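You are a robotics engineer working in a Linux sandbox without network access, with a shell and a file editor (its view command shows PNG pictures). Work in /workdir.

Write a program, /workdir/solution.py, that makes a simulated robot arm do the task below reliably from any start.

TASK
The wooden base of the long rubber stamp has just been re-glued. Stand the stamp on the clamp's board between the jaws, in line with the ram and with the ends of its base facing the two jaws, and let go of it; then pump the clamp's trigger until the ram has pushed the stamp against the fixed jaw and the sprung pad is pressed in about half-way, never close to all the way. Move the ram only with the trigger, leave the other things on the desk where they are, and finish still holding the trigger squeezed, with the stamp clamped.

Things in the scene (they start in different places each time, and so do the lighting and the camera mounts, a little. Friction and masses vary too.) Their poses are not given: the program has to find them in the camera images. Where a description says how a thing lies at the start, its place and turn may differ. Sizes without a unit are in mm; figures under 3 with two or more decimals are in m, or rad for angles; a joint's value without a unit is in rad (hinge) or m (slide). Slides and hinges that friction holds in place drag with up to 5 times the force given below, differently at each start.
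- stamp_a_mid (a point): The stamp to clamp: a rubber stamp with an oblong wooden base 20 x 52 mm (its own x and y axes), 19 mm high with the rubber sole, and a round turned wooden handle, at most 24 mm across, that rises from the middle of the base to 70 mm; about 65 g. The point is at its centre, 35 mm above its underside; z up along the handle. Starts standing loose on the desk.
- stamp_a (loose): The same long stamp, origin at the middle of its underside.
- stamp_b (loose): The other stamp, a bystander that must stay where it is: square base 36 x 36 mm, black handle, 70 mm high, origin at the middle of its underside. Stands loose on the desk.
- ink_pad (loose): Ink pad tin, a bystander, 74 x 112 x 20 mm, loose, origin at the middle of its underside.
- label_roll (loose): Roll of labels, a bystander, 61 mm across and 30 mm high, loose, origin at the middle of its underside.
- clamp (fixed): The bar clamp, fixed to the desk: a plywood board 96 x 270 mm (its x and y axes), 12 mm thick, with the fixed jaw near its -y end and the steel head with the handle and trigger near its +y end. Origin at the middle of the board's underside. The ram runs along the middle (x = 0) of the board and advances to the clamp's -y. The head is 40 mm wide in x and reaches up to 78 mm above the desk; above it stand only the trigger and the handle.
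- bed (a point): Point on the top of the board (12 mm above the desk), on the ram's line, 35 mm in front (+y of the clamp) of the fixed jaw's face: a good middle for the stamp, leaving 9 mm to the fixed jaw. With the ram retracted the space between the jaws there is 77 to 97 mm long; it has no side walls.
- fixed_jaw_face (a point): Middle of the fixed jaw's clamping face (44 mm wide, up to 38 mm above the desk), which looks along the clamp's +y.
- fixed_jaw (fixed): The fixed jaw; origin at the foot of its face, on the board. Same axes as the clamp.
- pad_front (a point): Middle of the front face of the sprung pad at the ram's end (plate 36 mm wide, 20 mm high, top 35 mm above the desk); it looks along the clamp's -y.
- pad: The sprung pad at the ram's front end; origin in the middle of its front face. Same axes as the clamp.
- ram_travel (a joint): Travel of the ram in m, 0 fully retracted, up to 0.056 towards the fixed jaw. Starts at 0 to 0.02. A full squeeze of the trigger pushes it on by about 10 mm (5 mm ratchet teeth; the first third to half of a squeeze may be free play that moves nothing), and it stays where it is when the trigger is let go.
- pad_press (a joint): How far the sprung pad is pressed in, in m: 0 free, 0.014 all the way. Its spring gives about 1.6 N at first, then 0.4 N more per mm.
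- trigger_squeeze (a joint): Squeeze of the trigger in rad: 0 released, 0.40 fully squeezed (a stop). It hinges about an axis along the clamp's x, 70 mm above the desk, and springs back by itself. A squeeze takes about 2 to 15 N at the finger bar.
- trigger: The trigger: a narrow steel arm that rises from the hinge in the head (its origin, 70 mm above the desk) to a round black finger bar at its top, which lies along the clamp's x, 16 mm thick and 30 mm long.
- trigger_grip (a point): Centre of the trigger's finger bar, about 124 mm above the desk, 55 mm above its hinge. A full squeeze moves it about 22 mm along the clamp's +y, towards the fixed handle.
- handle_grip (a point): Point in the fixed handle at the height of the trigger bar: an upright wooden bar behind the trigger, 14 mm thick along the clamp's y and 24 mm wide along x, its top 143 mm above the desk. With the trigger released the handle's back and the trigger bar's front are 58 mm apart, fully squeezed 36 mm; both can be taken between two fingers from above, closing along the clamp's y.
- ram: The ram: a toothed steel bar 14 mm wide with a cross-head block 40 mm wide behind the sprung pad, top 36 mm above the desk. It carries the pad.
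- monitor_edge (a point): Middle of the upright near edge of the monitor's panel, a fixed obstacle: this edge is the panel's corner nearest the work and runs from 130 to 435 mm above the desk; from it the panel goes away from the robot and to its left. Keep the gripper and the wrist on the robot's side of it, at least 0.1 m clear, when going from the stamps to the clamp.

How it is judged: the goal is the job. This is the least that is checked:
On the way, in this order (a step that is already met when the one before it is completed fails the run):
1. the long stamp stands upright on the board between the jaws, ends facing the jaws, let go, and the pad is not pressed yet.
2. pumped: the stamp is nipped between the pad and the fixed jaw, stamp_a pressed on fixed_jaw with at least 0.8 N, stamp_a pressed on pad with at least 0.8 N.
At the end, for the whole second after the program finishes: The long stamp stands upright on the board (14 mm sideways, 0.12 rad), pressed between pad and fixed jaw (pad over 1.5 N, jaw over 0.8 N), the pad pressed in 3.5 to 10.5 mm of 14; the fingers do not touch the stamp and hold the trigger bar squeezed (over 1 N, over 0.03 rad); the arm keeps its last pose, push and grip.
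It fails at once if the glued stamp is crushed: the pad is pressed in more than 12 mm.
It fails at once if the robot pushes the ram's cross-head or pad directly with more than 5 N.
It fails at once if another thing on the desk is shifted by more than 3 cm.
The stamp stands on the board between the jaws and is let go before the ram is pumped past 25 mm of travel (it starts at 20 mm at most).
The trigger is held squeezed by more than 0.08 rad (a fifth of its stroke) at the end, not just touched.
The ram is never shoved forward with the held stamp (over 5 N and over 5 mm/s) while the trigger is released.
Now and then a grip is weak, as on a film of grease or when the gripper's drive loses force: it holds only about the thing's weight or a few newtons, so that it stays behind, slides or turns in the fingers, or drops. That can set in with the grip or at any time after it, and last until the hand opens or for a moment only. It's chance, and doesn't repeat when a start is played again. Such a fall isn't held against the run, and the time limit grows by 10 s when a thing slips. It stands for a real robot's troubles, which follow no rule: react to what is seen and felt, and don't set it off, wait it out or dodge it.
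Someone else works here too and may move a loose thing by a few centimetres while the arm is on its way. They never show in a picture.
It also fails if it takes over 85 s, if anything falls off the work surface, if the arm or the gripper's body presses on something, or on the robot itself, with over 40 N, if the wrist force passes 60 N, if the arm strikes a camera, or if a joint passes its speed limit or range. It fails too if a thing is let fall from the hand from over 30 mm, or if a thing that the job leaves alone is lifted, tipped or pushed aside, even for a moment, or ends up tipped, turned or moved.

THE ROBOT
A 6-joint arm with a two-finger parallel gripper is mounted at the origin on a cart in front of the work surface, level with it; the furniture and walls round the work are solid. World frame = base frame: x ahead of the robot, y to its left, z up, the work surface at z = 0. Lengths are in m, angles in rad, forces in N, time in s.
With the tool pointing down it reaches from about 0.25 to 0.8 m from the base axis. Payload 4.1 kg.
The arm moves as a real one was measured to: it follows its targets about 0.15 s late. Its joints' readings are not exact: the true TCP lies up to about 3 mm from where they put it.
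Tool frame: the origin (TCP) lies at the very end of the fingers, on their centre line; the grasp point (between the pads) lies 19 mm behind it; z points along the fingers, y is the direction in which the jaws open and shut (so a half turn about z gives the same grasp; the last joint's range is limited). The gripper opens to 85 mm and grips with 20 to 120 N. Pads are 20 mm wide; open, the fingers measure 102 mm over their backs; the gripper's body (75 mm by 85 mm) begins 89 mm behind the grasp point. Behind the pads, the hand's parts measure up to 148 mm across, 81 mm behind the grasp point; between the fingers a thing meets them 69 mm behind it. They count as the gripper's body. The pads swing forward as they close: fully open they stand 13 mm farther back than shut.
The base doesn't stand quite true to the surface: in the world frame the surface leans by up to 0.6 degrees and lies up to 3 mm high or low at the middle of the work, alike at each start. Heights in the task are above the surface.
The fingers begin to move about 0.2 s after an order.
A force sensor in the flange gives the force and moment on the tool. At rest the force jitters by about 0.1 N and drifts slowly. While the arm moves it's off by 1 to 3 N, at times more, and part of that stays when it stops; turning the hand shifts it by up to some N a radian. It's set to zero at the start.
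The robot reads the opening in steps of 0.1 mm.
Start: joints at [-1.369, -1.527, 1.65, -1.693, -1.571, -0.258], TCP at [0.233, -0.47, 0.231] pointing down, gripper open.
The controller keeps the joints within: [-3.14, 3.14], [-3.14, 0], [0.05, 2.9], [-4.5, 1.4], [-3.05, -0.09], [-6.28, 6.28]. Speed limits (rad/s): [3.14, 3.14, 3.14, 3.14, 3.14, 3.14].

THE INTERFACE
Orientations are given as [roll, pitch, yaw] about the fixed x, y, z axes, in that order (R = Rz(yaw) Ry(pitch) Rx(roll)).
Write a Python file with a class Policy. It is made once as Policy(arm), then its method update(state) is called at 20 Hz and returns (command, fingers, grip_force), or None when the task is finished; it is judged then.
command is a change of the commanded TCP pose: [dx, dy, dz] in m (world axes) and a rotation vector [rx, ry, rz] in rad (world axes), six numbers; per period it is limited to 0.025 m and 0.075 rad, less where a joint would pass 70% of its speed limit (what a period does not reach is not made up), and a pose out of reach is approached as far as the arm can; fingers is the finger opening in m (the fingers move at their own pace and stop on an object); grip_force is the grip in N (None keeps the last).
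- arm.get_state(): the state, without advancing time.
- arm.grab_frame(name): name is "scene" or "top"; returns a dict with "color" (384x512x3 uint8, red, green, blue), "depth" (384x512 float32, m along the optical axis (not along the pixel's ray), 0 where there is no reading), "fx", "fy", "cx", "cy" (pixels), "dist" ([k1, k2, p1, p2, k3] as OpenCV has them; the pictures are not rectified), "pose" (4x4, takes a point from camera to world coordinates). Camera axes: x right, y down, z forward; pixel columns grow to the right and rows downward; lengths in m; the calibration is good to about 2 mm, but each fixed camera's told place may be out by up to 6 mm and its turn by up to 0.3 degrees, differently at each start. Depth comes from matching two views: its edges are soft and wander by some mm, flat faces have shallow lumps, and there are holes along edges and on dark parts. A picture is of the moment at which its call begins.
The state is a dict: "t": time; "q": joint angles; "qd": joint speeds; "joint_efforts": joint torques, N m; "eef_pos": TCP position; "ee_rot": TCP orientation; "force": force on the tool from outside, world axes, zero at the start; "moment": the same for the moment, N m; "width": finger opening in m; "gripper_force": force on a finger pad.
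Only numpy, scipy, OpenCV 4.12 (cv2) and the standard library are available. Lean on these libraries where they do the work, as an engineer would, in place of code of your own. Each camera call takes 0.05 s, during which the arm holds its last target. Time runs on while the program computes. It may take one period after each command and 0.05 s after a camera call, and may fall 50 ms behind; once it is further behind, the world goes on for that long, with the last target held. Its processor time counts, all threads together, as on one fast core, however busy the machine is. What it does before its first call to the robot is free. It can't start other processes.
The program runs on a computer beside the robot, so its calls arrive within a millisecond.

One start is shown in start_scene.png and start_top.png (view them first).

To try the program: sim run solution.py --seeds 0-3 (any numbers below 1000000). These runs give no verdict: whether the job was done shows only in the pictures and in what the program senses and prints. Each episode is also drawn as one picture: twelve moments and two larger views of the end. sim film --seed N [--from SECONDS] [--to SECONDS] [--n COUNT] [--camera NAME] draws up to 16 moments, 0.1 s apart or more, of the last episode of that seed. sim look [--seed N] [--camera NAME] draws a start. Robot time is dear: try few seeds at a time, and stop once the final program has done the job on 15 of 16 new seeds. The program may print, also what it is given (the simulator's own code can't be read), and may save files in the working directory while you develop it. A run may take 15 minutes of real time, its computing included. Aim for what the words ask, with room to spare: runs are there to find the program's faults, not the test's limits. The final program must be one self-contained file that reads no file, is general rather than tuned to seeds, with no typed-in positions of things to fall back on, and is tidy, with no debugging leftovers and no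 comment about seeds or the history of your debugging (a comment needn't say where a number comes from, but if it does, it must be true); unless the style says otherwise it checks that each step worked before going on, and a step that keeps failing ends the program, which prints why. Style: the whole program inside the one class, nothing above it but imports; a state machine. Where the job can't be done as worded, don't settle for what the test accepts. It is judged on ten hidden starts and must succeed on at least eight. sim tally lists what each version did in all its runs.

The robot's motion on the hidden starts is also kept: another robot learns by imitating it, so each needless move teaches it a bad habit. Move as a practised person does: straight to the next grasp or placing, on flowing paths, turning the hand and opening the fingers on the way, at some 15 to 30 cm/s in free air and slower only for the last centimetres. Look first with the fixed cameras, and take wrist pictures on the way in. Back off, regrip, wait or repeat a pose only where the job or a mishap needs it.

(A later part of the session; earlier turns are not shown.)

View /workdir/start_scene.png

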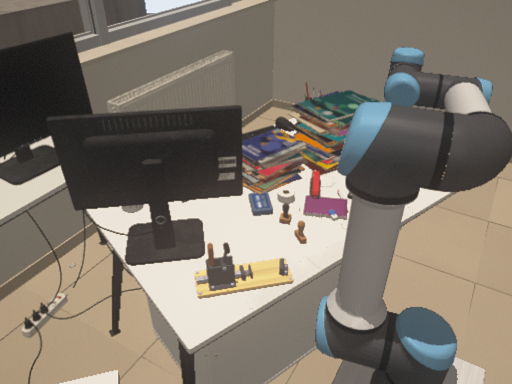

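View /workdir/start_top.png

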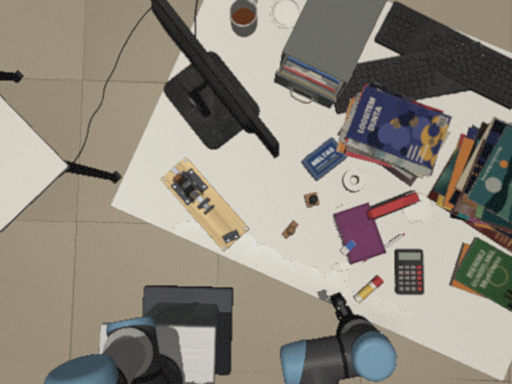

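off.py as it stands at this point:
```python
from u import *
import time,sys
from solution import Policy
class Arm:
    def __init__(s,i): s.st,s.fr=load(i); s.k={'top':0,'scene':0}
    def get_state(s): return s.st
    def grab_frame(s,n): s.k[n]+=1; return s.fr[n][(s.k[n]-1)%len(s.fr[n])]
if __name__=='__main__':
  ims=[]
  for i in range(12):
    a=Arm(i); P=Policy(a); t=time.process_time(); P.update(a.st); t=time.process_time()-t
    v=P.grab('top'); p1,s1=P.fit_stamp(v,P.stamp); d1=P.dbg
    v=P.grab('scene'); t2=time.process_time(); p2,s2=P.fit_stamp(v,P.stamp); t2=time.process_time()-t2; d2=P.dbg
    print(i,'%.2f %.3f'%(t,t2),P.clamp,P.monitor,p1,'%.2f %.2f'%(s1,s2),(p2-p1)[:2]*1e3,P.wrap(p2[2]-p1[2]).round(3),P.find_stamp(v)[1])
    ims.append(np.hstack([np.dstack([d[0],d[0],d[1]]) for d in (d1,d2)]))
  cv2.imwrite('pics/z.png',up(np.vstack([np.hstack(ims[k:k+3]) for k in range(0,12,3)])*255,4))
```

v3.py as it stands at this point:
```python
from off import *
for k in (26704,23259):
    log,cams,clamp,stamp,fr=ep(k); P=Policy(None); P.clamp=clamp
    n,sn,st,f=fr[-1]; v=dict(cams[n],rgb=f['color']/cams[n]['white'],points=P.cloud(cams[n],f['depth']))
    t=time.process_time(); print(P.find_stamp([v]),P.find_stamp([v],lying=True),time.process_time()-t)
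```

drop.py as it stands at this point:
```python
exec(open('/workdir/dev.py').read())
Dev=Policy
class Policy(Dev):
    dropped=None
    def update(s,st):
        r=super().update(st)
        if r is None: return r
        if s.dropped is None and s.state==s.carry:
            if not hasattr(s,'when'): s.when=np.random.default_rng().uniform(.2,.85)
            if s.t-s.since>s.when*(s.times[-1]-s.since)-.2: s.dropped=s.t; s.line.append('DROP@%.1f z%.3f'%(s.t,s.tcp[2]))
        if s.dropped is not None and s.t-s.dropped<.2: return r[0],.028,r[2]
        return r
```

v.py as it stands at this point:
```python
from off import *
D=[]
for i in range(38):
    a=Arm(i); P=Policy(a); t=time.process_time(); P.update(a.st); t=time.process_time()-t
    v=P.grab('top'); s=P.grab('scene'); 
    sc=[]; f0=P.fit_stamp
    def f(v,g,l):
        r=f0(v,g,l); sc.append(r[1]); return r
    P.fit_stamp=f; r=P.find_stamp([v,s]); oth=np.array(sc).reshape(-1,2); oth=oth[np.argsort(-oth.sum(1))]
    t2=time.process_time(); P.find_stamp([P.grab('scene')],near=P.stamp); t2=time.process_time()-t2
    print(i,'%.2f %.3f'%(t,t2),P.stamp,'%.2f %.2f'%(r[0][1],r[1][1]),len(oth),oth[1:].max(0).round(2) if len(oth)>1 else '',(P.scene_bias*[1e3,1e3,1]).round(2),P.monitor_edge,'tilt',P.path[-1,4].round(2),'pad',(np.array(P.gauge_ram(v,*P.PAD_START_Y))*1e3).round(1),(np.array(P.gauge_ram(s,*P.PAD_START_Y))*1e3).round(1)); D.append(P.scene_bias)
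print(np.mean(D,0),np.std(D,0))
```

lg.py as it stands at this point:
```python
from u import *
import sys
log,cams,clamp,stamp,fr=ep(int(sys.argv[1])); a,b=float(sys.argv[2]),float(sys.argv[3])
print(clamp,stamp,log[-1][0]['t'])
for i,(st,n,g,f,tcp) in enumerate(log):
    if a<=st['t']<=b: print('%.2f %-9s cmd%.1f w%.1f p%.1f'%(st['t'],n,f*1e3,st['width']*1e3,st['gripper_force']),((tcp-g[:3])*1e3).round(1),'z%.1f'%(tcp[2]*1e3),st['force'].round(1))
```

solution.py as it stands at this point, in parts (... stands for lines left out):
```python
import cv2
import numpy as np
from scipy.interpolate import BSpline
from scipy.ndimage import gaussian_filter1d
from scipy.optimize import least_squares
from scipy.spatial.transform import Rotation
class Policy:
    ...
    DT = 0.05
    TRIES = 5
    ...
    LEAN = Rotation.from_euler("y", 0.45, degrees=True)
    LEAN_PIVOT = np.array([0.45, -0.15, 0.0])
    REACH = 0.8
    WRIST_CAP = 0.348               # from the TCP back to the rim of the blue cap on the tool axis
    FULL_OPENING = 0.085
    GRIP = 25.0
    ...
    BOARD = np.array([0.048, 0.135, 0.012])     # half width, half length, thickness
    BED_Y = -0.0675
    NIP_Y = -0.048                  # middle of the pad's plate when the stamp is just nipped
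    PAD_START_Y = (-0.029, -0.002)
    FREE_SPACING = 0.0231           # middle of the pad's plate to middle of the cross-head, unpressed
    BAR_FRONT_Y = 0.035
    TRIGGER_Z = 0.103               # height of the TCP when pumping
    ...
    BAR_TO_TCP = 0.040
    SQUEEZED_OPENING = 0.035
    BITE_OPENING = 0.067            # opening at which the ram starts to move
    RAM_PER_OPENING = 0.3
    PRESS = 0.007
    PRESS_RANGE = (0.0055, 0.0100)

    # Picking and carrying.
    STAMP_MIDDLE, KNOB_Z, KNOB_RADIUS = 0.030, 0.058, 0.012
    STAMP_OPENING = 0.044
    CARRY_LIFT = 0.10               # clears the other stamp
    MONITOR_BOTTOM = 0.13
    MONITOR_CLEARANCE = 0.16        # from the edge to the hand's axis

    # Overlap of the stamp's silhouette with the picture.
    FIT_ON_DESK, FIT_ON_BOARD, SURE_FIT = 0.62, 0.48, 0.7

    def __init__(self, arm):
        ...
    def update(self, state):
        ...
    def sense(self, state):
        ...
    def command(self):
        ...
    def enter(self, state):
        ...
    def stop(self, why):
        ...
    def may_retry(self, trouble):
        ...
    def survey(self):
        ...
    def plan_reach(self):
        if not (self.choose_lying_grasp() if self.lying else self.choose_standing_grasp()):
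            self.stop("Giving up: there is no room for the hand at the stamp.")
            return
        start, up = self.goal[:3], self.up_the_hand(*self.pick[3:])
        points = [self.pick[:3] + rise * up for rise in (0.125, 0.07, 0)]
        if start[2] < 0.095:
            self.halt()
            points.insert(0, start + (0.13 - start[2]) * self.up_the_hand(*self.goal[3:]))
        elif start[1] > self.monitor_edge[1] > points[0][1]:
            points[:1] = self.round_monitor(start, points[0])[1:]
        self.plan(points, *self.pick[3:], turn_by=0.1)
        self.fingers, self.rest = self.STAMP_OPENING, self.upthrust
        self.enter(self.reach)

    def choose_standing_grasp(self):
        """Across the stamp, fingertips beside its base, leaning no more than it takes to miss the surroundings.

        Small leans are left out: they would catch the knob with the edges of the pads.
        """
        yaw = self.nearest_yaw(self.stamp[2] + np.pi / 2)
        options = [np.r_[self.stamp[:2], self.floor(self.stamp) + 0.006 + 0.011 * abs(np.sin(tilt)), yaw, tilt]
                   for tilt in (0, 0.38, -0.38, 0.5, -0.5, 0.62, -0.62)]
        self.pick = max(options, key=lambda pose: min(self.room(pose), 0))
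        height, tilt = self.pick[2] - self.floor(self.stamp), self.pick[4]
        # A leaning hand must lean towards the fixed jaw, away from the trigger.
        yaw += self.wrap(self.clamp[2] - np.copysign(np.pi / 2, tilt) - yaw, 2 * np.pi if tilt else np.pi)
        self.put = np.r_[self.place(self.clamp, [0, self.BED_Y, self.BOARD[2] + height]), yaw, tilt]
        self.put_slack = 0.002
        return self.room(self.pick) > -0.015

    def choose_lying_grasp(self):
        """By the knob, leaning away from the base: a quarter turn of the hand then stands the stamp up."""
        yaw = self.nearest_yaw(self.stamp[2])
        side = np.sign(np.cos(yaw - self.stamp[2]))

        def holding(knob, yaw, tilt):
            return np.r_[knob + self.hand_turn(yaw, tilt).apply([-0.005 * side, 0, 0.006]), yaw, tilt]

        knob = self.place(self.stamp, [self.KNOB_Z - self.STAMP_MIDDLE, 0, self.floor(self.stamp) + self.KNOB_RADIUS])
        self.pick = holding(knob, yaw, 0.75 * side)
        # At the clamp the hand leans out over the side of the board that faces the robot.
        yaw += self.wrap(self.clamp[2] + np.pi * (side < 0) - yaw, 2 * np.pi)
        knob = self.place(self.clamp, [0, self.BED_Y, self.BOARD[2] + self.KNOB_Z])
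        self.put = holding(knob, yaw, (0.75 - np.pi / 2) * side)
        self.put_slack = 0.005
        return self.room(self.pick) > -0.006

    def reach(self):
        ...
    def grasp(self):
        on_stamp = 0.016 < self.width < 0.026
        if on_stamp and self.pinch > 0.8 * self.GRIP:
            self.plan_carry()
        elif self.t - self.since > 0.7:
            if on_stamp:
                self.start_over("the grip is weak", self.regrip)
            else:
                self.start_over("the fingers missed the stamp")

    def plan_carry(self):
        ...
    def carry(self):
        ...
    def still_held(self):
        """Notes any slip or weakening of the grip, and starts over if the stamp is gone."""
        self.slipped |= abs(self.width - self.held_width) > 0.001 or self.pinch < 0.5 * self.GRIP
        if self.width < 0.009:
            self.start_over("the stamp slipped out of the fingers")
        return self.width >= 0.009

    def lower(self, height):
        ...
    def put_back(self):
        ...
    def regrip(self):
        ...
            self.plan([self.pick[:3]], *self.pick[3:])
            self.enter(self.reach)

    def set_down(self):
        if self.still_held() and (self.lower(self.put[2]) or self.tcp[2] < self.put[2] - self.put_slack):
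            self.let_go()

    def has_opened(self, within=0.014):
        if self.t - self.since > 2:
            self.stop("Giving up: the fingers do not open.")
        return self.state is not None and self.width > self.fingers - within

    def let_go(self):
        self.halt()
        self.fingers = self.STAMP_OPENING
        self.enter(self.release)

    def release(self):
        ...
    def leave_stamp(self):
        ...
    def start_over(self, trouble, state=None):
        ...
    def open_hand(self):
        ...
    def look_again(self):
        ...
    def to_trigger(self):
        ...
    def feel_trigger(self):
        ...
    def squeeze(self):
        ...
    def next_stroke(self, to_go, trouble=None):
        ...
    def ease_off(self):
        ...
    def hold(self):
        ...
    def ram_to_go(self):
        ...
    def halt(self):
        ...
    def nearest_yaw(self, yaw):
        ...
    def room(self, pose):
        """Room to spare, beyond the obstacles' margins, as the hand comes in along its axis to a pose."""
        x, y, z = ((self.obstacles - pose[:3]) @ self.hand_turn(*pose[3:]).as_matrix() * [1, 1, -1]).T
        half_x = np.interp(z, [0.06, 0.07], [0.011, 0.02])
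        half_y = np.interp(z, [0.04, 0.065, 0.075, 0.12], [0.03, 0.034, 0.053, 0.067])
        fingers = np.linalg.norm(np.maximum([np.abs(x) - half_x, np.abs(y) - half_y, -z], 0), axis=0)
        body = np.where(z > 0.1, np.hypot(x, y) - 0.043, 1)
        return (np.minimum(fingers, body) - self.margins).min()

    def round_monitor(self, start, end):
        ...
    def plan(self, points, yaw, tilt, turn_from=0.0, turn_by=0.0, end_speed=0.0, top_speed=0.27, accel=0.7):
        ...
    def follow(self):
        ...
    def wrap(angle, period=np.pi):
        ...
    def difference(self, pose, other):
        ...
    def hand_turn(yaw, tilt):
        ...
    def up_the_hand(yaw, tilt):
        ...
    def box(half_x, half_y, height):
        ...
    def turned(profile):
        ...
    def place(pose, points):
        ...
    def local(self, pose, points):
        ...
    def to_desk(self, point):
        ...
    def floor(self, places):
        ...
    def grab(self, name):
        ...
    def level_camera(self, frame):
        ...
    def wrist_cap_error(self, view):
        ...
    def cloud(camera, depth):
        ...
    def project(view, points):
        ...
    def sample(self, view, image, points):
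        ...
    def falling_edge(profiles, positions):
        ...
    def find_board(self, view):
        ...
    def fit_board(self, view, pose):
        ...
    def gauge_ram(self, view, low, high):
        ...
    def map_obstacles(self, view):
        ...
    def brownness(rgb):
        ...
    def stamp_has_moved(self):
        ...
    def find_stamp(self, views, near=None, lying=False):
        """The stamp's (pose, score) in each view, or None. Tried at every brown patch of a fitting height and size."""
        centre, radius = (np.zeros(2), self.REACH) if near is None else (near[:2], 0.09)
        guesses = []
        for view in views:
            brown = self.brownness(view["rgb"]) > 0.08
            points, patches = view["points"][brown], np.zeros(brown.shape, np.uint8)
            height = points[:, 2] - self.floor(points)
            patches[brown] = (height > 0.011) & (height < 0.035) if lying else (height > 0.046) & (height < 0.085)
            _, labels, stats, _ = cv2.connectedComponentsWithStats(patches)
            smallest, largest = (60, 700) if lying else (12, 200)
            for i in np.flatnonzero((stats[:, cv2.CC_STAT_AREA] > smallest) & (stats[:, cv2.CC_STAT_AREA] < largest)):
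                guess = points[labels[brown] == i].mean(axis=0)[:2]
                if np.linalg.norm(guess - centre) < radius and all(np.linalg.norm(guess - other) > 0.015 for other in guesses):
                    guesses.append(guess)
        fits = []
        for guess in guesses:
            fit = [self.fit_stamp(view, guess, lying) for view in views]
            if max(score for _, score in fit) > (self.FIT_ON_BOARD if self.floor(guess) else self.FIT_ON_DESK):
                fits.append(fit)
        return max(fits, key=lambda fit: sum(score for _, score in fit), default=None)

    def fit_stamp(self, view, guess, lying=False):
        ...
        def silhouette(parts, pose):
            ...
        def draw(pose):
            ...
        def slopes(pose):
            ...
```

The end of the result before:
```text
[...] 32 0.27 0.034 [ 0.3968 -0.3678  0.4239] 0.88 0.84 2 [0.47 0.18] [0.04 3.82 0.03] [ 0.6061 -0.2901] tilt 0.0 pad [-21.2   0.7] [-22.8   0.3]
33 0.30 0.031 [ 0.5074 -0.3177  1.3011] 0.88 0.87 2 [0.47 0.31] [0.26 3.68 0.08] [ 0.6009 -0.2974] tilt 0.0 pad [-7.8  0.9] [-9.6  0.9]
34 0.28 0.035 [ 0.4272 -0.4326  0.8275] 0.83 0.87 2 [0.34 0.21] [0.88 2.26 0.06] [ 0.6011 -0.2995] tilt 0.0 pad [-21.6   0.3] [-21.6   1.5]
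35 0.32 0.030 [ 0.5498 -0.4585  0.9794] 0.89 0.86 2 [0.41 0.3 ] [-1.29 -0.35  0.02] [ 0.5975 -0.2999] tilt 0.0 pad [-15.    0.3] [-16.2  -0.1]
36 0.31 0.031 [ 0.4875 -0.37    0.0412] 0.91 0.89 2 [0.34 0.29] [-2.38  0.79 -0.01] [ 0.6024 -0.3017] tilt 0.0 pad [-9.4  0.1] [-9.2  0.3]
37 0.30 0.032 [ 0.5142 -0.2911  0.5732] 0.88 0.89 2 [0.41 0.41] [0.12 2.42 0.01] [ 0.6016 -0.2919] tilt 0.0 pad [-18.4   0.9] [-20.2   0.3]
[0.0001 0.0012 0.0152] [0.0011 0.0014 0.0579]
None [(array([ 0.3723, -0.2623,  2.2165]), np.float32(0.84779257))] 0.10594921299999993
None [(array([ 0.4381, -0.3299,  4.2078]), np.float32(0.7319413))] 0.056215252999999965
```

```bash
cd /workdir; cat > v3.py <<'E'
from off import *
a=Arm(27); P=Policy(a); f0=P.fit_stamp; ims=[]
def f(v,g,l):
    r=f0(v,g,l); print(g,r); d=P.dbg; ims.append(np.dstack([d[0],d[0],d[1]])); return r
P.fit_stamp=f; P.update(a.st); print(P.stamp,P.scene_bias)
cv2.imwrite('pics/z.png',up(np.uint8(np.hstack(ims)*255),5))
E
python3 v3.py; sim run drop.py --seeds 200-203
```

```text
[ 0.543  -0.4138] (array([ 0.5533, -0.4137,  2.8097]), np.float32(0.6653095))
[ 0.543  -0.4138] (array([ 0.5565, -0.4142,  2.9537]), np.float32(0.79899275))
[ 0.5392 -0.1222] (array([ 0.5431, -0.103 ,  0.2666]), np.float32(0.5955358))
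[ 0.5392 -0.1222] (array([ 0.5417, -0.1168,  0.4556]), np.float32(0.19219385))
[ 0.5565 -0.4142  2.9537] [0. 0. 0.]
seed 200: ran (17.97 s, 0.17 s of it while the program computed)
  peaks (forces smoothed over 0.04 s; joint_speed as a share of its limit): {'wrist_N': 38.9, 'joint_speed': 0.51}
  printed:
    episode 28554
    3.5 s: the grip gave way; trying again.
    Clamped: the pad is pressed in 7.1 mm and the trigger is held.
    [pad -5.8 press 0.7 w85.4 p0.0] reach@0.2 . . . . . grasp@2.4 carry@2.8 DROP@3.0 z0.012 put_back@3.3 open_hand@3.5 look_again@3.8 [False [(array([ 0.466, -0.333,  1.281]), np.float32(0.86245185))]] [True None] reach@4.7 . grasp@5.6 carry@6.0 set_down@8.1 [dz -0.4 w21.9 tilt0.00] release@8.5 leave_stamp@8.8 [bed [ -0.  -69.4] 0.01 sc0.81] to_trigger@9.7 feel_trigger@11.2 squeeze@11.7 [y 77.5] [pad -16.4 press 0.1 w35.8 p9.3] ease_off@12.1 squeeze@12.6 [pad -26.4 press -0.1 w35.6 p8.9] ease_off@13.2 squeeze@13.6 [pad -36.2 press 0.1 w35.6 p8.9] ease_off@14.2 squeeze@14.7 [pad -46.4 press -0.1 w35.6 p9.1] ease_off@15.3 squeeze@15.7 [pad -47.8 press 7.1 w38.3 p5.2] hold@16.3 [pad -47.8 press 7.1 w38.1 p5.1]
seed 201: ran (6.85 s, 0.2 s of it while the program computed)
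  peaks (forces smoothed over 0.04 s; joint_speed as a share of its limit): {'wrist_N': 2.44, 'joint_speed': 0.31}
  printed:
    episode 62363
    4.5 s: the stamp slipped out of the fingers; trying again.
    Giving up: there is no room for the hand at the stamp.
    [pad -22.6 press 0.3 w85.4 p0.0] reach@0.2 . . . . . . grasp@2.5 carry@2.9 DROP@3.9 z0.106 set_down@4.3 open_hand@4.5 look_again@4.9 [False None] [True [(array([ 0.4  , -0.201,  2.902]), np.float32(0.854369))]]
seed 202: ran (7.32 s, 0.17 s of it while the program computed)
  peaks (forces smoothed over 0.04 s; joint_speed as a share of its limit): {'wrist_N': 2.3, 'joint_speed': 0.5}
  printed:
    episode 35042
    4.8 s: the stamp slipped out of the fingers; trying again.
    Giving up: there is no room for the hand at the stamp.
    [pad -8.6 press 0.5 w85.4 p0.0] reach@0.2 . . . . . grasp@2.5 carry@2.9 DROP@4.3 z0.110 set_down@4.6 open_hand@4.8 look_again@5.3 [False None] [True [(array([ 0.478, -0.144,  0.364]), np.float32(0.79543763))]]
seed 203: ran (7.49 s, 0.19 s of it while the program computed)
  peaks (forces smoothed over 0.04 s; joint_speed as a share of its limit): {'wrist_N': 2.98, 'joint_speed': 0.47}; upsets: ['stamp_a was moved 23 mm at 1.5 s']
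  printed:
    episode 24318
    1.9 s: the stamp has been moved; trying again.
    5.1 s: the stamp slipped out of the fingers; trying again.
    Giving up: there is no room for the hand at the stamp.
    [pad -18.4 press 0.9 w85.4 p0.0] reach@0.2 . . . . . reach@1.9 . . grasp@3.1 carry@3.5 DROP@4.6 z0.106 set_down@5.1 open_hand@5.1 look_again@5.6 [False None] [True [(array([ 0.568, -0.206, -0.039]), np.float32(0.7872522))]]
seed 200 drawn, picture: /workdir/pics/film_68_200.png
seed 201 drawn, picture: /workdir/pics/film_68_201.png
seed 202 drawn, picture: /workdir/pics/film_68_202.png
seed 203 drawn, picture: /workdir/pics/film_68_203.png
4 run
```

```bash
cd /workdir; cat > v3.py <<'E'
from off import *
im=[cv2.imread('pics/film_68_%d.png'%k)[675:,600:] for k in (201,202,203)]
cv2.imwrite('pics/z.png',np.hstack([up(i[130:380,180:420],2.4,cv2.INTER_CUBIC) for i in im]))
for k,pose in((62363,[.4,-.201,2.902]),(35042,[.478,-.144,.364]),(24318,[.568,-.206,-.039])):
    log,cams,clamp,stamp,fr=ep(k); P=Policy(None); P.clamp=clamp; P.sense(log[0][0]); f=fr[0][3]; P.goal=np.zeros(5)
    v=dict(cams['top'],rgb=f['color']/cams['top']['white'],points=P.cloud(cams['top'],f['depth'])); P.stamp=P.find_stamp([v])[0][0]; P.map_obstacles(v)
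    P.stamp=np.array(pose); P.choose_lying_grasp(); O,M=P.obstacles,P.margins; r=[]
    idx=np.flatnonzero(np.linalg.norm(O[:,:2]-pose[:2],axis=1)<.25)[::2]
    for i in idx: P.obstacles,P.margins=O[i:i+1],M[i:i+1]; r.append(P.room(P.pick))
    r=np.array(r); print(P.local(clamp,np.r_[pose[:2],0]),(r<-.005).sum(),r.min(),P.local(clamp,O[idx[np.argsort(r)[:3]]]))
E
python3 v3.py
```

View /workdir/pics/z.png

```text
[-0.0128 -0.0786  0.    ] 4 -0.006 [[-0.0186 -0.1117  0.0303]
 [-0.0163 -0.1101  0.0321]
 [-0.0219 -0.1071  0.0288]]
[ 0.0159 -0.037   0.    ] 2 -0.006 [[ 0.0146  0.008   0.03  ]
 [ 0.0019 -0.0088  0.0285]
 [ 0.0042 -0.0072  0.0254]]
[ 0.0964 -0.0536  0.    ] 714 -0.058909055358853185 [[0.1966 0.0341 0.13  ]
 [0.1975 0.0345 0.13  ]
 [0.1974 0.0357 0.13  ]]
```

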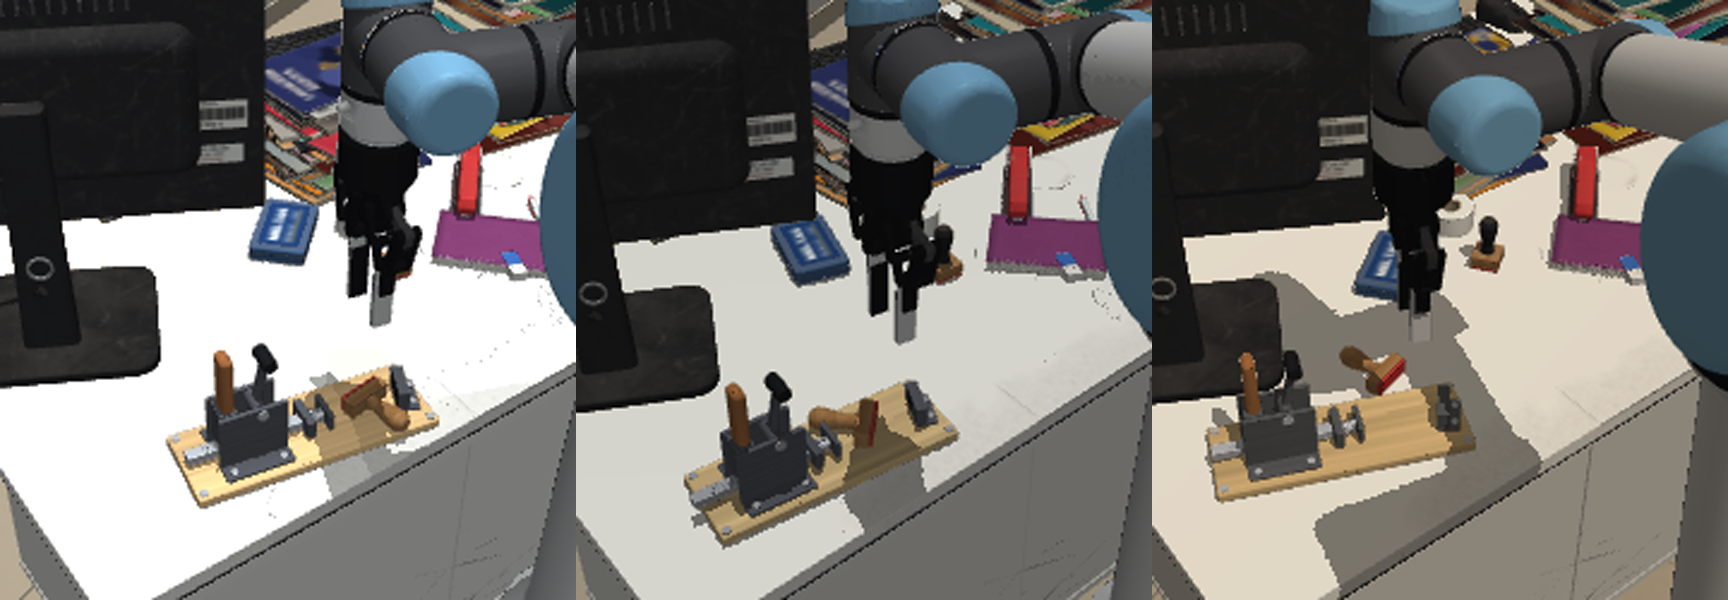

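```bash
cd /workdir; python3 - <<'E'
s=open('solution.py').read()
def rep(a,b,n=1):
    global s
    assert s.count(a)==n,(a,s.count(a))
    s=s.replace(a,b)
def between(a,b,new):
    global s
    i=s.index(a); j=s.index(b,i); s=s[:i]+new+s[j:]
rep("    STAMP_OPENING = 0.044\n","    STANDING_OPENING, LYING_OPENING = 0.044, 0.036\n")
s=s.replace("self.STAMP_OPENING","self.opening")
rep("""        if not (self.choose_lying_grasp() if self.lying else self.choose_standing_grasp()):
            self.stop("Giving up: there is no room for the hand at the stamp.")
            return
""","""        self.opening = self.LYING_OPENING if self.lying else self.STANDING_OPENING
        choices = (self.choose_knob_grasp, self.choose_neck_grasp) if self.lying else (self.choose_standing_grasp,)
        if not any(choose() for choose in choices):
            self.stop("Giving up: there is no room for the hand at the stamp.")
            return
""")
rep("        self.put_slack = 0.002\n","        self.put_slack, self.after_put = 0.002, self.release\n")
rep("def choose_lying_grasp(self):\n        \"\"\"By the knob,","def choose_knob_grasp(self):\n        \"\"\"A toppled stamp by its knob,")
rep("""        self.put_slack = 0.005
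        return self.room(self.pick) > -0.006
""","""        self.put_slack, self.after_put = 0.005, self.release
        return self.room(self.pick) > -0.005

    def choose_neck_grasp(self):
        \"\"\"A toppled stamp from straight above, to lay it across the bed where there is room for the knob grasp.\"\"\"
        yaw = self.nearest_yaw(self.stamp[2])
        self.pick = np.r_[self.place(self.stamp, [0.005, 0, self.floor(self.stamp) + 0.004]), yaw, 0]
        yaw += self.wrap(self.clamp[2] + np.pi - self.stamp[2], 2 * np.pi)
        self.put = np.r_[self.place(self.clamp, [-0.005, self.BED_Y + 0.004, self.BOARD[2] + 0.004]), yaw, 0]
        self.put_slack, self.after_put = 0.003, self.open_hand
        return self.room(self.pick) > -0.006 and self.may_retry("no room to stand the stamp up where it lies")
""")
rep("on_stamp = 0.016 < self.width","on_stamp = (0.010 if self.lying else 0.016) < self.width")
rep("""        if self.width < 0.009:
            self.start_over("the stamp slipped out of the fingers")
        return self.width >= 0.009
""","""        held = self.width > 0.008
        if not held:
            self.start_over("the stamp slipped out of the fingers")
        return held
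""")
rep("""        self.fingers = self.opening
        self.enter(self.release)""","""        self.fingers = self.opening
        self.enter(self.after_put)""")
rep("half_y = np.interp(z, [0.04, 0.065, 0.075, 0.12], [0.03, 0.034, 0.053, 0.067])","half_y = self.opening / 2 + np.interp(z, [0.04, 0.065, 0.075, 0.12], [0.008, 0.012, 0.031, 0.045])")
rep("def has_opened(self, within=0.014):","def has_opened(self, within=0.01):")
rep("""            fit = [self.fit_stamp(view, guess, lying) for view in views]
""","""            if self.floor(guess) and self.local(self.clamp, np.r_[guess, 0])[1] > 0.02:
                continue        # the clamp's own wooden handle
            fit = [self.fit_stamp(view, guess, lying) for view in views]
            fit = [self.fit_stamp(view, pose[:2], lying) if np.linalg.norm(pose[:2] - guess) > 0.008 else (pose, score)
                   for view, (pose, score) in zip(views, fit)]
""")
open('solution.py','w').write(s)
E
python3 v.py | sed -n '28p;39p' | cut -c1-120; sim run drop.py --seeds 201-204
```

```text
seed 201: ran (8.69 s, 0.14 s of it while the program computed)
  peaks (forces smoothed over 0.04 s; joint_speed as a share of its limit): {'wrist_N': 2.43, 'joint_speed': 0.31}
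  printed:
    episode 13854
    4.7 s: the stamp slipped out of the fingers; trying again.
    5.9 s: the stamp is not seen; trying again.
    6.3 s: the stamp is not seen; trying again.
    6.6 s: the stamp is not seen; trying again.
    7.0 s: the stamp is not seen; trying again.
    Giving up: the stamp is not seen, 5 times.
    [pad -22.6 press 0.3 w85.4 p0.0] reach@0.2 . . . . . . grasp@2.5 carry@2.9 DROP@4.2 z0.106 set_down@4.4 open_hand@4.7 look_again@5.2 [False None] [True None] [False None] [True None] [False None] [True None] [False None] [True None] [False None] [True None]
seed 202: ran (17.54 s, 0.09 s of it while the program computed)
  peaks (forces smoothed over 0.04 s; joint_speed as a share of its limit): {'wrist_N': 27.09, 'joint_speed': 0.51}
  printed:
    episode 3061
    4.9 s: the stamp slipped out of the fingers; trying again.
    Clamped: the pad is pressed in 6.7 mm and the trigger is held.
    [pad -8.6 press 0.5 w85.4 p0.0] reach@0.2 . . . . . grasp@2.4 carry@2.8 DROP@4.4 z0.110 set_down@4.6 open_hand@4.9 look_again@5.4 [False [(array([ 0.448, -0.172,  2.519]), np.float32(0.8696919))]] [True [(array([ 0.45 , -0.173,  1.319]), np.float32(0.5429779))]] reach@6.1 . grasp@7.1 carry@7.5 set_down@7.7 [dz 5.2 w21.7 tilt0.00] release@8.2 leave_stamp@8.5 [bed [ -3.2 -67.5] 0.03 sc0.87] to_trigger@9.3 feel_trigger@10.9 squeeze@11.4 [y 76.0] [pad -21.0 press -0.1 w35.4 p13.8] ease_off@11.8 squeeze@12.3 [pad -31.0 press -0.1 w35.6 p8.3] ease_off@12.9 squeeze@13.3 [pad -41.2 press -0.3 w35.6 p8.3] ease_off@13.9 squeeze@14.4 [pad -46.8 press 3.9 w35.8 p9.6] ease_off@15.0 squeeze@15.4 [pad -46.8 press 6.9 w57.6 p6.6] hold@15.9 [pad -47.0 press 6.7 w56.9 p6.9]
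seed 203: ran (13.9 s, 0.1 s of it while the program computed)
  peaks (forces smoothed over 0.04 s; joint_speed as a share of its limit): {'wrist_N': 43.64, 'joint_speed': 0.49}; upsets: ['stamp_a was moved 23 mm at 1.5 s']
  printed:
    episode 40503
    1.9 s: the stamp has been moved; trying again.
    Clamped: the pad is pressed in 7.3 mm and the trigger is held.
    [pad -18.4 press 0.9 w85.4 p0.0] reach@0.2 . . . . . reach@1.9 . . grasp@3.0 carry@3.5 DROP@5.2 z0.104 set_down@5.4 [dz 19.8 w22.1 tilt0.00] release@5.7 leave_stamp@6.0 [bed [ -0.2 -64.9] 0.08 sc0.89] to_trigger@6.7 feel_trigger@8.2 squeeze@8.8 [y 76.0] [pad -31.2 press 0.3 w35.4 p14.6] ease_off@9.2 squeeze@9.7 [pad -41.4 press 0.3 w35.8 p10.5] ease_off@10.2 squeeze@10.7 [pad -47.6 press 3.3 w35.8 p12.0] ease_off@11.3 squeeze@11.8 [pad -47.6 press 7.3 w54.9 p7.0] hold@12.2 [pad -47.6 press 7.3 w54.9 p7.1]
seed 204: ran (18.17 s, 0.17 s of it while the program computed)
  peaks (forces smoothed over 0.04 s; joint_speed as a share of its limit): {'wrist_N': 19.92, 'joint_speed': 0.66}
  printed:
    episode 51372
    4.2 s: the stamp slipped out of the fingers; trying again.
    Clamped: the pad is pressed in 8.3 mm and the trigger is held.
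    [pad -23.6 press 0.1 w85.4 p0.0] reach@0.2 . . . . . grasp@2.3 carry@2.7 DROP@3.6 z0.105 open_hand@4.2 look_again@4.7 [False None] [True [(array([ 0.409, -0.259,  3.092]), np.float32(0.7809478))]] reach@5.2 grasp@7.3 carry@7.6 set_down@11.0 [dz 6.7 w22.9 tilt-0.82] release@11.2 leave_stamp@11.5 [bed None] to_trigger@12.5 feel_trigger@13.4 squeeze@14.0 [y 77.7] [pad -29.6 press 7.1 w35.5 p15.4] ease_off@14.4 squeeze@14.9 [pad -38.8 press 7.7 w35.9 p15.4] ease_off@15.5 squeeze@15.9 [pad -47.0 press 8.9 w35.9 p15.5] hold@16.5 [pad -47.8 press 8.3 w35.4 p16.7]
seed 201 drawn, picture: /workdir/pics/film_72_201.png
seed 202 drawn, picture: /workdir/pics/film_72_202.png
seed 203 drawn, picture: /workdir/pics/film_72_203.png
seed 204 drawn, picture: /workdir/pics/film_72_204.png
4 run
Traceback (most recent call last):
  File "/workdir/v.py", line 9, in <module>
    P.fit_stamp=f; r=P.find_stamp([v,s]); oth=np.array(sc).reshape(-1,2); oth=oth[np.argsort(-oth.sum(1))]
                                              ~~~~~~~~~~~~~~~~~~~~^^^^^^
ValueError: cannot reshape array of size 5 into shape (2)
```

```bash
cd /workdir; sim film --seed 204 --from 6.5 --to 12.5 --n 12; python3 lg.py 51372 6.6 11.6 | awk 'NR%2==0';  python3 lg.py 40503 5.2 6; cat > v3.py <<'E'
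from off import *
im=[cv2.imread('pics/film_72_%d.png'%k)[675:,600:] for k in (201,204,203)]
cv2.imwrite('pics/z.png',np.hstack([up(i[130:380,180:420],2.4,cv2.INTER_CUBIC) for i in im]))
a=cv2.imread(sorted(glob.glob('pics/part_*_204.png'))[-1]); print(a.shape)
h,w=a.shape[0]//3,a.shape[1]//4
cv2.imwrite('pics/h.png',np.vstack([np.hstack([up(a[r*h+int(h*.35):r*h+int(h*.85),c*w+int(w*.35):c*w+int(w*.75)],3.2,cv2.INTER_CUBIC) for c in range(4)]) for r in range(3)]))
E
python3 v3.py
```

View /workdir/pics/z.png

View /workdir/pics/h.png

```text
picture: /workdir/pics/part_2_204.png
6.62 reach     cmd36.0 w36.0 p0.0 [-19.4   1.6  23.6] z109.1 [0.7 0.  1.4]
6.72 reach     cmd36.0 w36.0 p0.0 [-29.1   0.6  31.7] z97.9 [0.8 0.3 2. ]
6.83 reach     cmd36.0 w36.0 p0.0 [-33.4  -0.1  35.2] z82.5 [ 0.4 -0.3  1.3]
6.92 reach     cmd36.0 w36.0 p0.0 [-30.5  -0.7  31.9] z65.0 [ 0.9 -0.3  0.7]
7.03 reach     cmd36.0 w36.0 p0.0 [-23.7  -0.6  24.8] z48.1 [ 1.4 -0.5 -0.2]
7.12 reach     cmd36.0 w36.0 p0.0 [-17.1  -0.2  17.8] z34.7 [1.7 0.6 0.3]
7.22 reach     cmd36.0 w36.0 p0.0 [-11.9   0.1  12.5] z25.0 [0.4 0.1 1. ]
7.33 grasp     cmd0.0 w36.0 p0.0 [-7.1  0.2  7.3] z18.3 [1.4 0.1 0.4]
7.42 grasp     cmd0.0 w36.0 p0.1 [-3.2  0.1  3.3] z14.3 [0.9 0.2 0.7]
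7.53 grasp     cmd0.0 w36.0 p0.1 [-1.6  0.1  1.5] z12.6 [1.  0.1 0.5]
7.62 carry     cmd0.0 w23.1 p24.5 [-1.  -0.   1.2] z12.2 [-0.  -0.7  4.8]
7.72 carry     cmd0.0 w22.9 p24.2 [-0.8 -0.1 -6.8] z12.2 [0.4 0.3 3.6]
7.83 carry     cmd0.0 w22.9 p23.8 [ -1.    0.1 -18.3] z14.7 [ 1.5  0.4 -1.3]
7.92 carry     cmd0.0 w22.9 p23.8 [ -1.    0.  -31.3] z22.6 [ 1.4 -0.1 -2.4]
8.03 carry     cmd0.0 w22.9 p23.8 [ -0.9  -0.2 -43.2] z37.0 [ 1.5 -0.2 -2.3]
8.12 carry     cmd0.0 w22.9 p23.8 [ -0.9  -0.7 -43.9] z57.8 [ 1.   0.4 -1.5]
8.22 carry     cmd0.0 w22.9 p23.8 [ -0.8  -1.1 -36. ] z80.6 [ 1.2  0.4 -1.1]
8.32 carry     cmd0.0 w22.9 p23.8 [ -1.1  -2.2 -27.4] z100.2 [1.  0.6 0.2]
8.43 carry     cmd0.0 w22.9 p23.8 [ -2.2  -3.6 -21.2] z115.4 [ 1.2 -0.3  0.1]
8.53 carry     cmd0.0 w22.9 p23.8 [ -4.   -5.2 -16.9] z127.3 [-0.3 -0.7 -0.4]
8.62 carry     cmd0.0 w22.9 p23.8 [ -6.6  -7.5 -12.2] z136.7 [ 0.9 -0.1 -1. ]
8.72 carry     cmd0.0 w22.9 p23.8 [-8.8 -9.5 -6.2] z144.0 [ 0.6 -1.4 -1.1]
8.82 carry     cmd0.0 w22.9 p23.8 [ -9.7 -10.2  -1.8] z148.4 [ 0.2 -1.1  0.4]
8.93 carry     cmd0.0 w22.9 p23.7 [ -9.9 -10.   -0.1] z150.1 [ 0.2 -0.7 -0.2]
9.03 carry     cmd0.0 w22.9 p23.7 [-9.8 -9.8  0.3] z150.5 [ 1.2 -1.  -0.3]
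9.12 carry     cmd0.0 w22.9 p23.7 [-9.7 -9.6  0.4] z150.6 [ 0.2 -1.3 -0.9]
9.22 carry     cmd0.0 w22.9 p23.7 [-9.7 -9.5  0.4] z150.6 [ 0.5 -0.3 -0.3]
9.32 carry     cmd0.0 w22.9 p23.7 [-9.6 -9.5  0.4] z150.6 [ 0.6 -0.3 -0.5]
9.43 carry     cmd0.0 w22.9 p23.7 [-9.6 -9.6  0.4] z150.6 [ 0.4 -1.4 -1. ]
9.53 carry     cmd0.0 w22.9 p23.7 [-9.6 -9.7  0.4] z150.6 [-0.6 -0.3 -0.6]
9.62 carry     cmd0.0 w22.9 p23.7 [ -9.6 -10.    0.4] z150.6 [ 0.7 -0.7  0.3]
9.72 carry     cmd0.0 w22.9 p23.7 [ -9.7 -10.3   0.4] z150.6 [0.2 0.  0.3]
9.82 carry     cmd0.0 w22.9 p23.7 [ -9.9 -10.7   0.4] z150.6 [ 0.6 -1.4  0.5]
9.93 carry     cmd0.0 w22.9 p23.7 [-10.1 -11.3   0.4] z150.6 [ 0.7 -0.5 -0.5]
10.03 carry     cmd0.0 w22.9 p23.7 [-10.6 -12.    0.3] z150.6 [-0.  -0.5 -0.3]
10.12 carry     cmd0.0 w22.9 p23.7 [-11.4 -13.2   0.3] z150.5 [-0.7 -1.3  0.2]
10.22 carry     cmd0.0 w22.9 p23.7 [-12.9 -15.1   0.1] z150.4 [-0.7 -1.2 -0.8]
10.32 carry     cmd0.0 w22.9 p23.7 [-14.7 -17.3   3.3] z150.2 [-0.5 -0.4  0.2]
10.43 carry     cmd0.0 w22.9 p23.7 [-11.2 -13.5  13.8] z149.1 [ 0.1 -0.7 -0.3]
10.53 carry     cmd0.0 w22.9 p23.7 [-4.9 -6.1 28.3] z143.9 [ 0.4 -0.4  0.1]
10.62 carry     cmd0.0 w22.9 p23.7 [-1.7 -2.1 35.1] z131.6 [ 1.5 -0.2  0.2]
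10.72 carry     cmd0.0 w22.9 p23.7 [-0.7 -0.8 30.5] z114.1 [ 0.8 -0.8  0.2]
10.82 carry     cmd0.0 w22.9 p23.7 [-0.7 -0.3 22.6] z97.5 [ 0.2 -1.6 -1. ]
10.93 carry     cmd0.0 w22.9 p23.7 [-0.8 -0.1 15.5] z85.0 [ 0.7 -0.8 -0.5]
11.03 set_down  cmd0.0 w22.9 p23.7 [-0.9 -0.1  9.1] z76.3 [ 0.5 -0.5 -1.1]
11.12 set_down  cmd0.0 w22.9 p23.7 [-0.9 -0.   6.2] z71.1 [ 0.6 -0.6 -0. ]
11.22 release   cmd36.0 w22.9 p27.6 [0. 0. 0.] z69.0 [-0.1  1.7 13.6]
11.32 release   cmd36.0 w22.9 p27.6 [ 0.3 -0.2 -0.2] z68.8 [ 0.1  1.8 12.2]
11.43 release   cmd36.0 w22.9 p24.4 [-0.4 -0.   0.5] z69.5 [ 0.6 -0.4  3.3]
11.53 leave_stamp cmd36.0 w35.4 p0.0 [-0.8 -0.  -2.8] z69.7 [ 0.5 -1.1  0.6]
[ 0.536  -0.1005  5.5143] [ 0.5038 -0.2724  0.5713] 12.55
5.20 carry     cmd0.0 w21.9 p24.4 [-0.8 -8.  28.1] z100.6 [-0.1  2.   1.1]
5.25 carry     cmd0.0 w21.9 p24.4 [-0.3 -4.6 34. ] z95.4 [-0.1  3.3  1. ]
5.30 carry     cmd0.0 w21.9 p24.4 [ 0.1 -2.6 36.2] z88.4 [-0.6  2.7  1. ]
5.35 carry     cmd0.0 w21.9 p24.4 [ 0.3 -1.4 35.1] z79.7 [-0.6  3.4  0.8]
5.40 set_down  cmd0.0 w27.2 p0.0 [ 0.3 -0.8 31.9] z70.2 [-0.1  3.3  1.2]
5.45 set_down  cmd0.0 w28.0 p0.0 [ 0.2 -0.5 24.4] z60.9 [0.2 3.7 1. ]
5.50 set_down  cmd0.0 w28.0 p0.0 [ 0.1 -0.2 17.8] z52.5 [ 0.8  2.4 -0.8]
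5.55 set_down  cmd0.0 w28.0 p0.0 [-0.  -0.1 12.8] z45.8 [-1.1  3.1 -0.6]
5.60 set_down  cmd0.0 w28.0 p0.0 [-0.1  0.   9.9] z41.1 [-1.   2.9 -0.6]
5.65 release   cmd44.0 w22.1 p15.3 [0. 0. 0.] z37.8 [-6.3  6.9 27.1]
5.70 release   cmd44.0 w21.7 p24.4 [ 1.4 -0.9 -0.6] z37.2 [-8.7  5.4 50.8]
5.75 release   cmd44.0 w21.7 p23.3 [ 1.8 -1.2 -0.4] z37.4 [-6.   4.3 35.5]
5.80 release   cmd44.0 w21.6 p23.8 [ 1.3 -0.9 -0.1] z37.7 [-0.8  1.7 14. ]
5.85 release   cmd44.0 w21.6 p24.2 [ 0.9 -0.7  0.1] z37.9 [1.2 1.2 5.3]
5.90 release   cmd44.0 w27.5 p0.0 [ 0.3 -0.2 -0.1] z37.7 [-0.6  2.9 -0.3]
5.95 leave_stamp cmd44.0 w35.0 p0.0 [ 0.1 -0.1 -0.2] z37.7 [-0.1  2.6 -0.1]
6.00 leave_stamp cmd44.0 w42.4 p0.0 [ 0.  -0.  -3.6] z37.7 [-0.2  2.5  0.1]
(675, 1200, 3)
```

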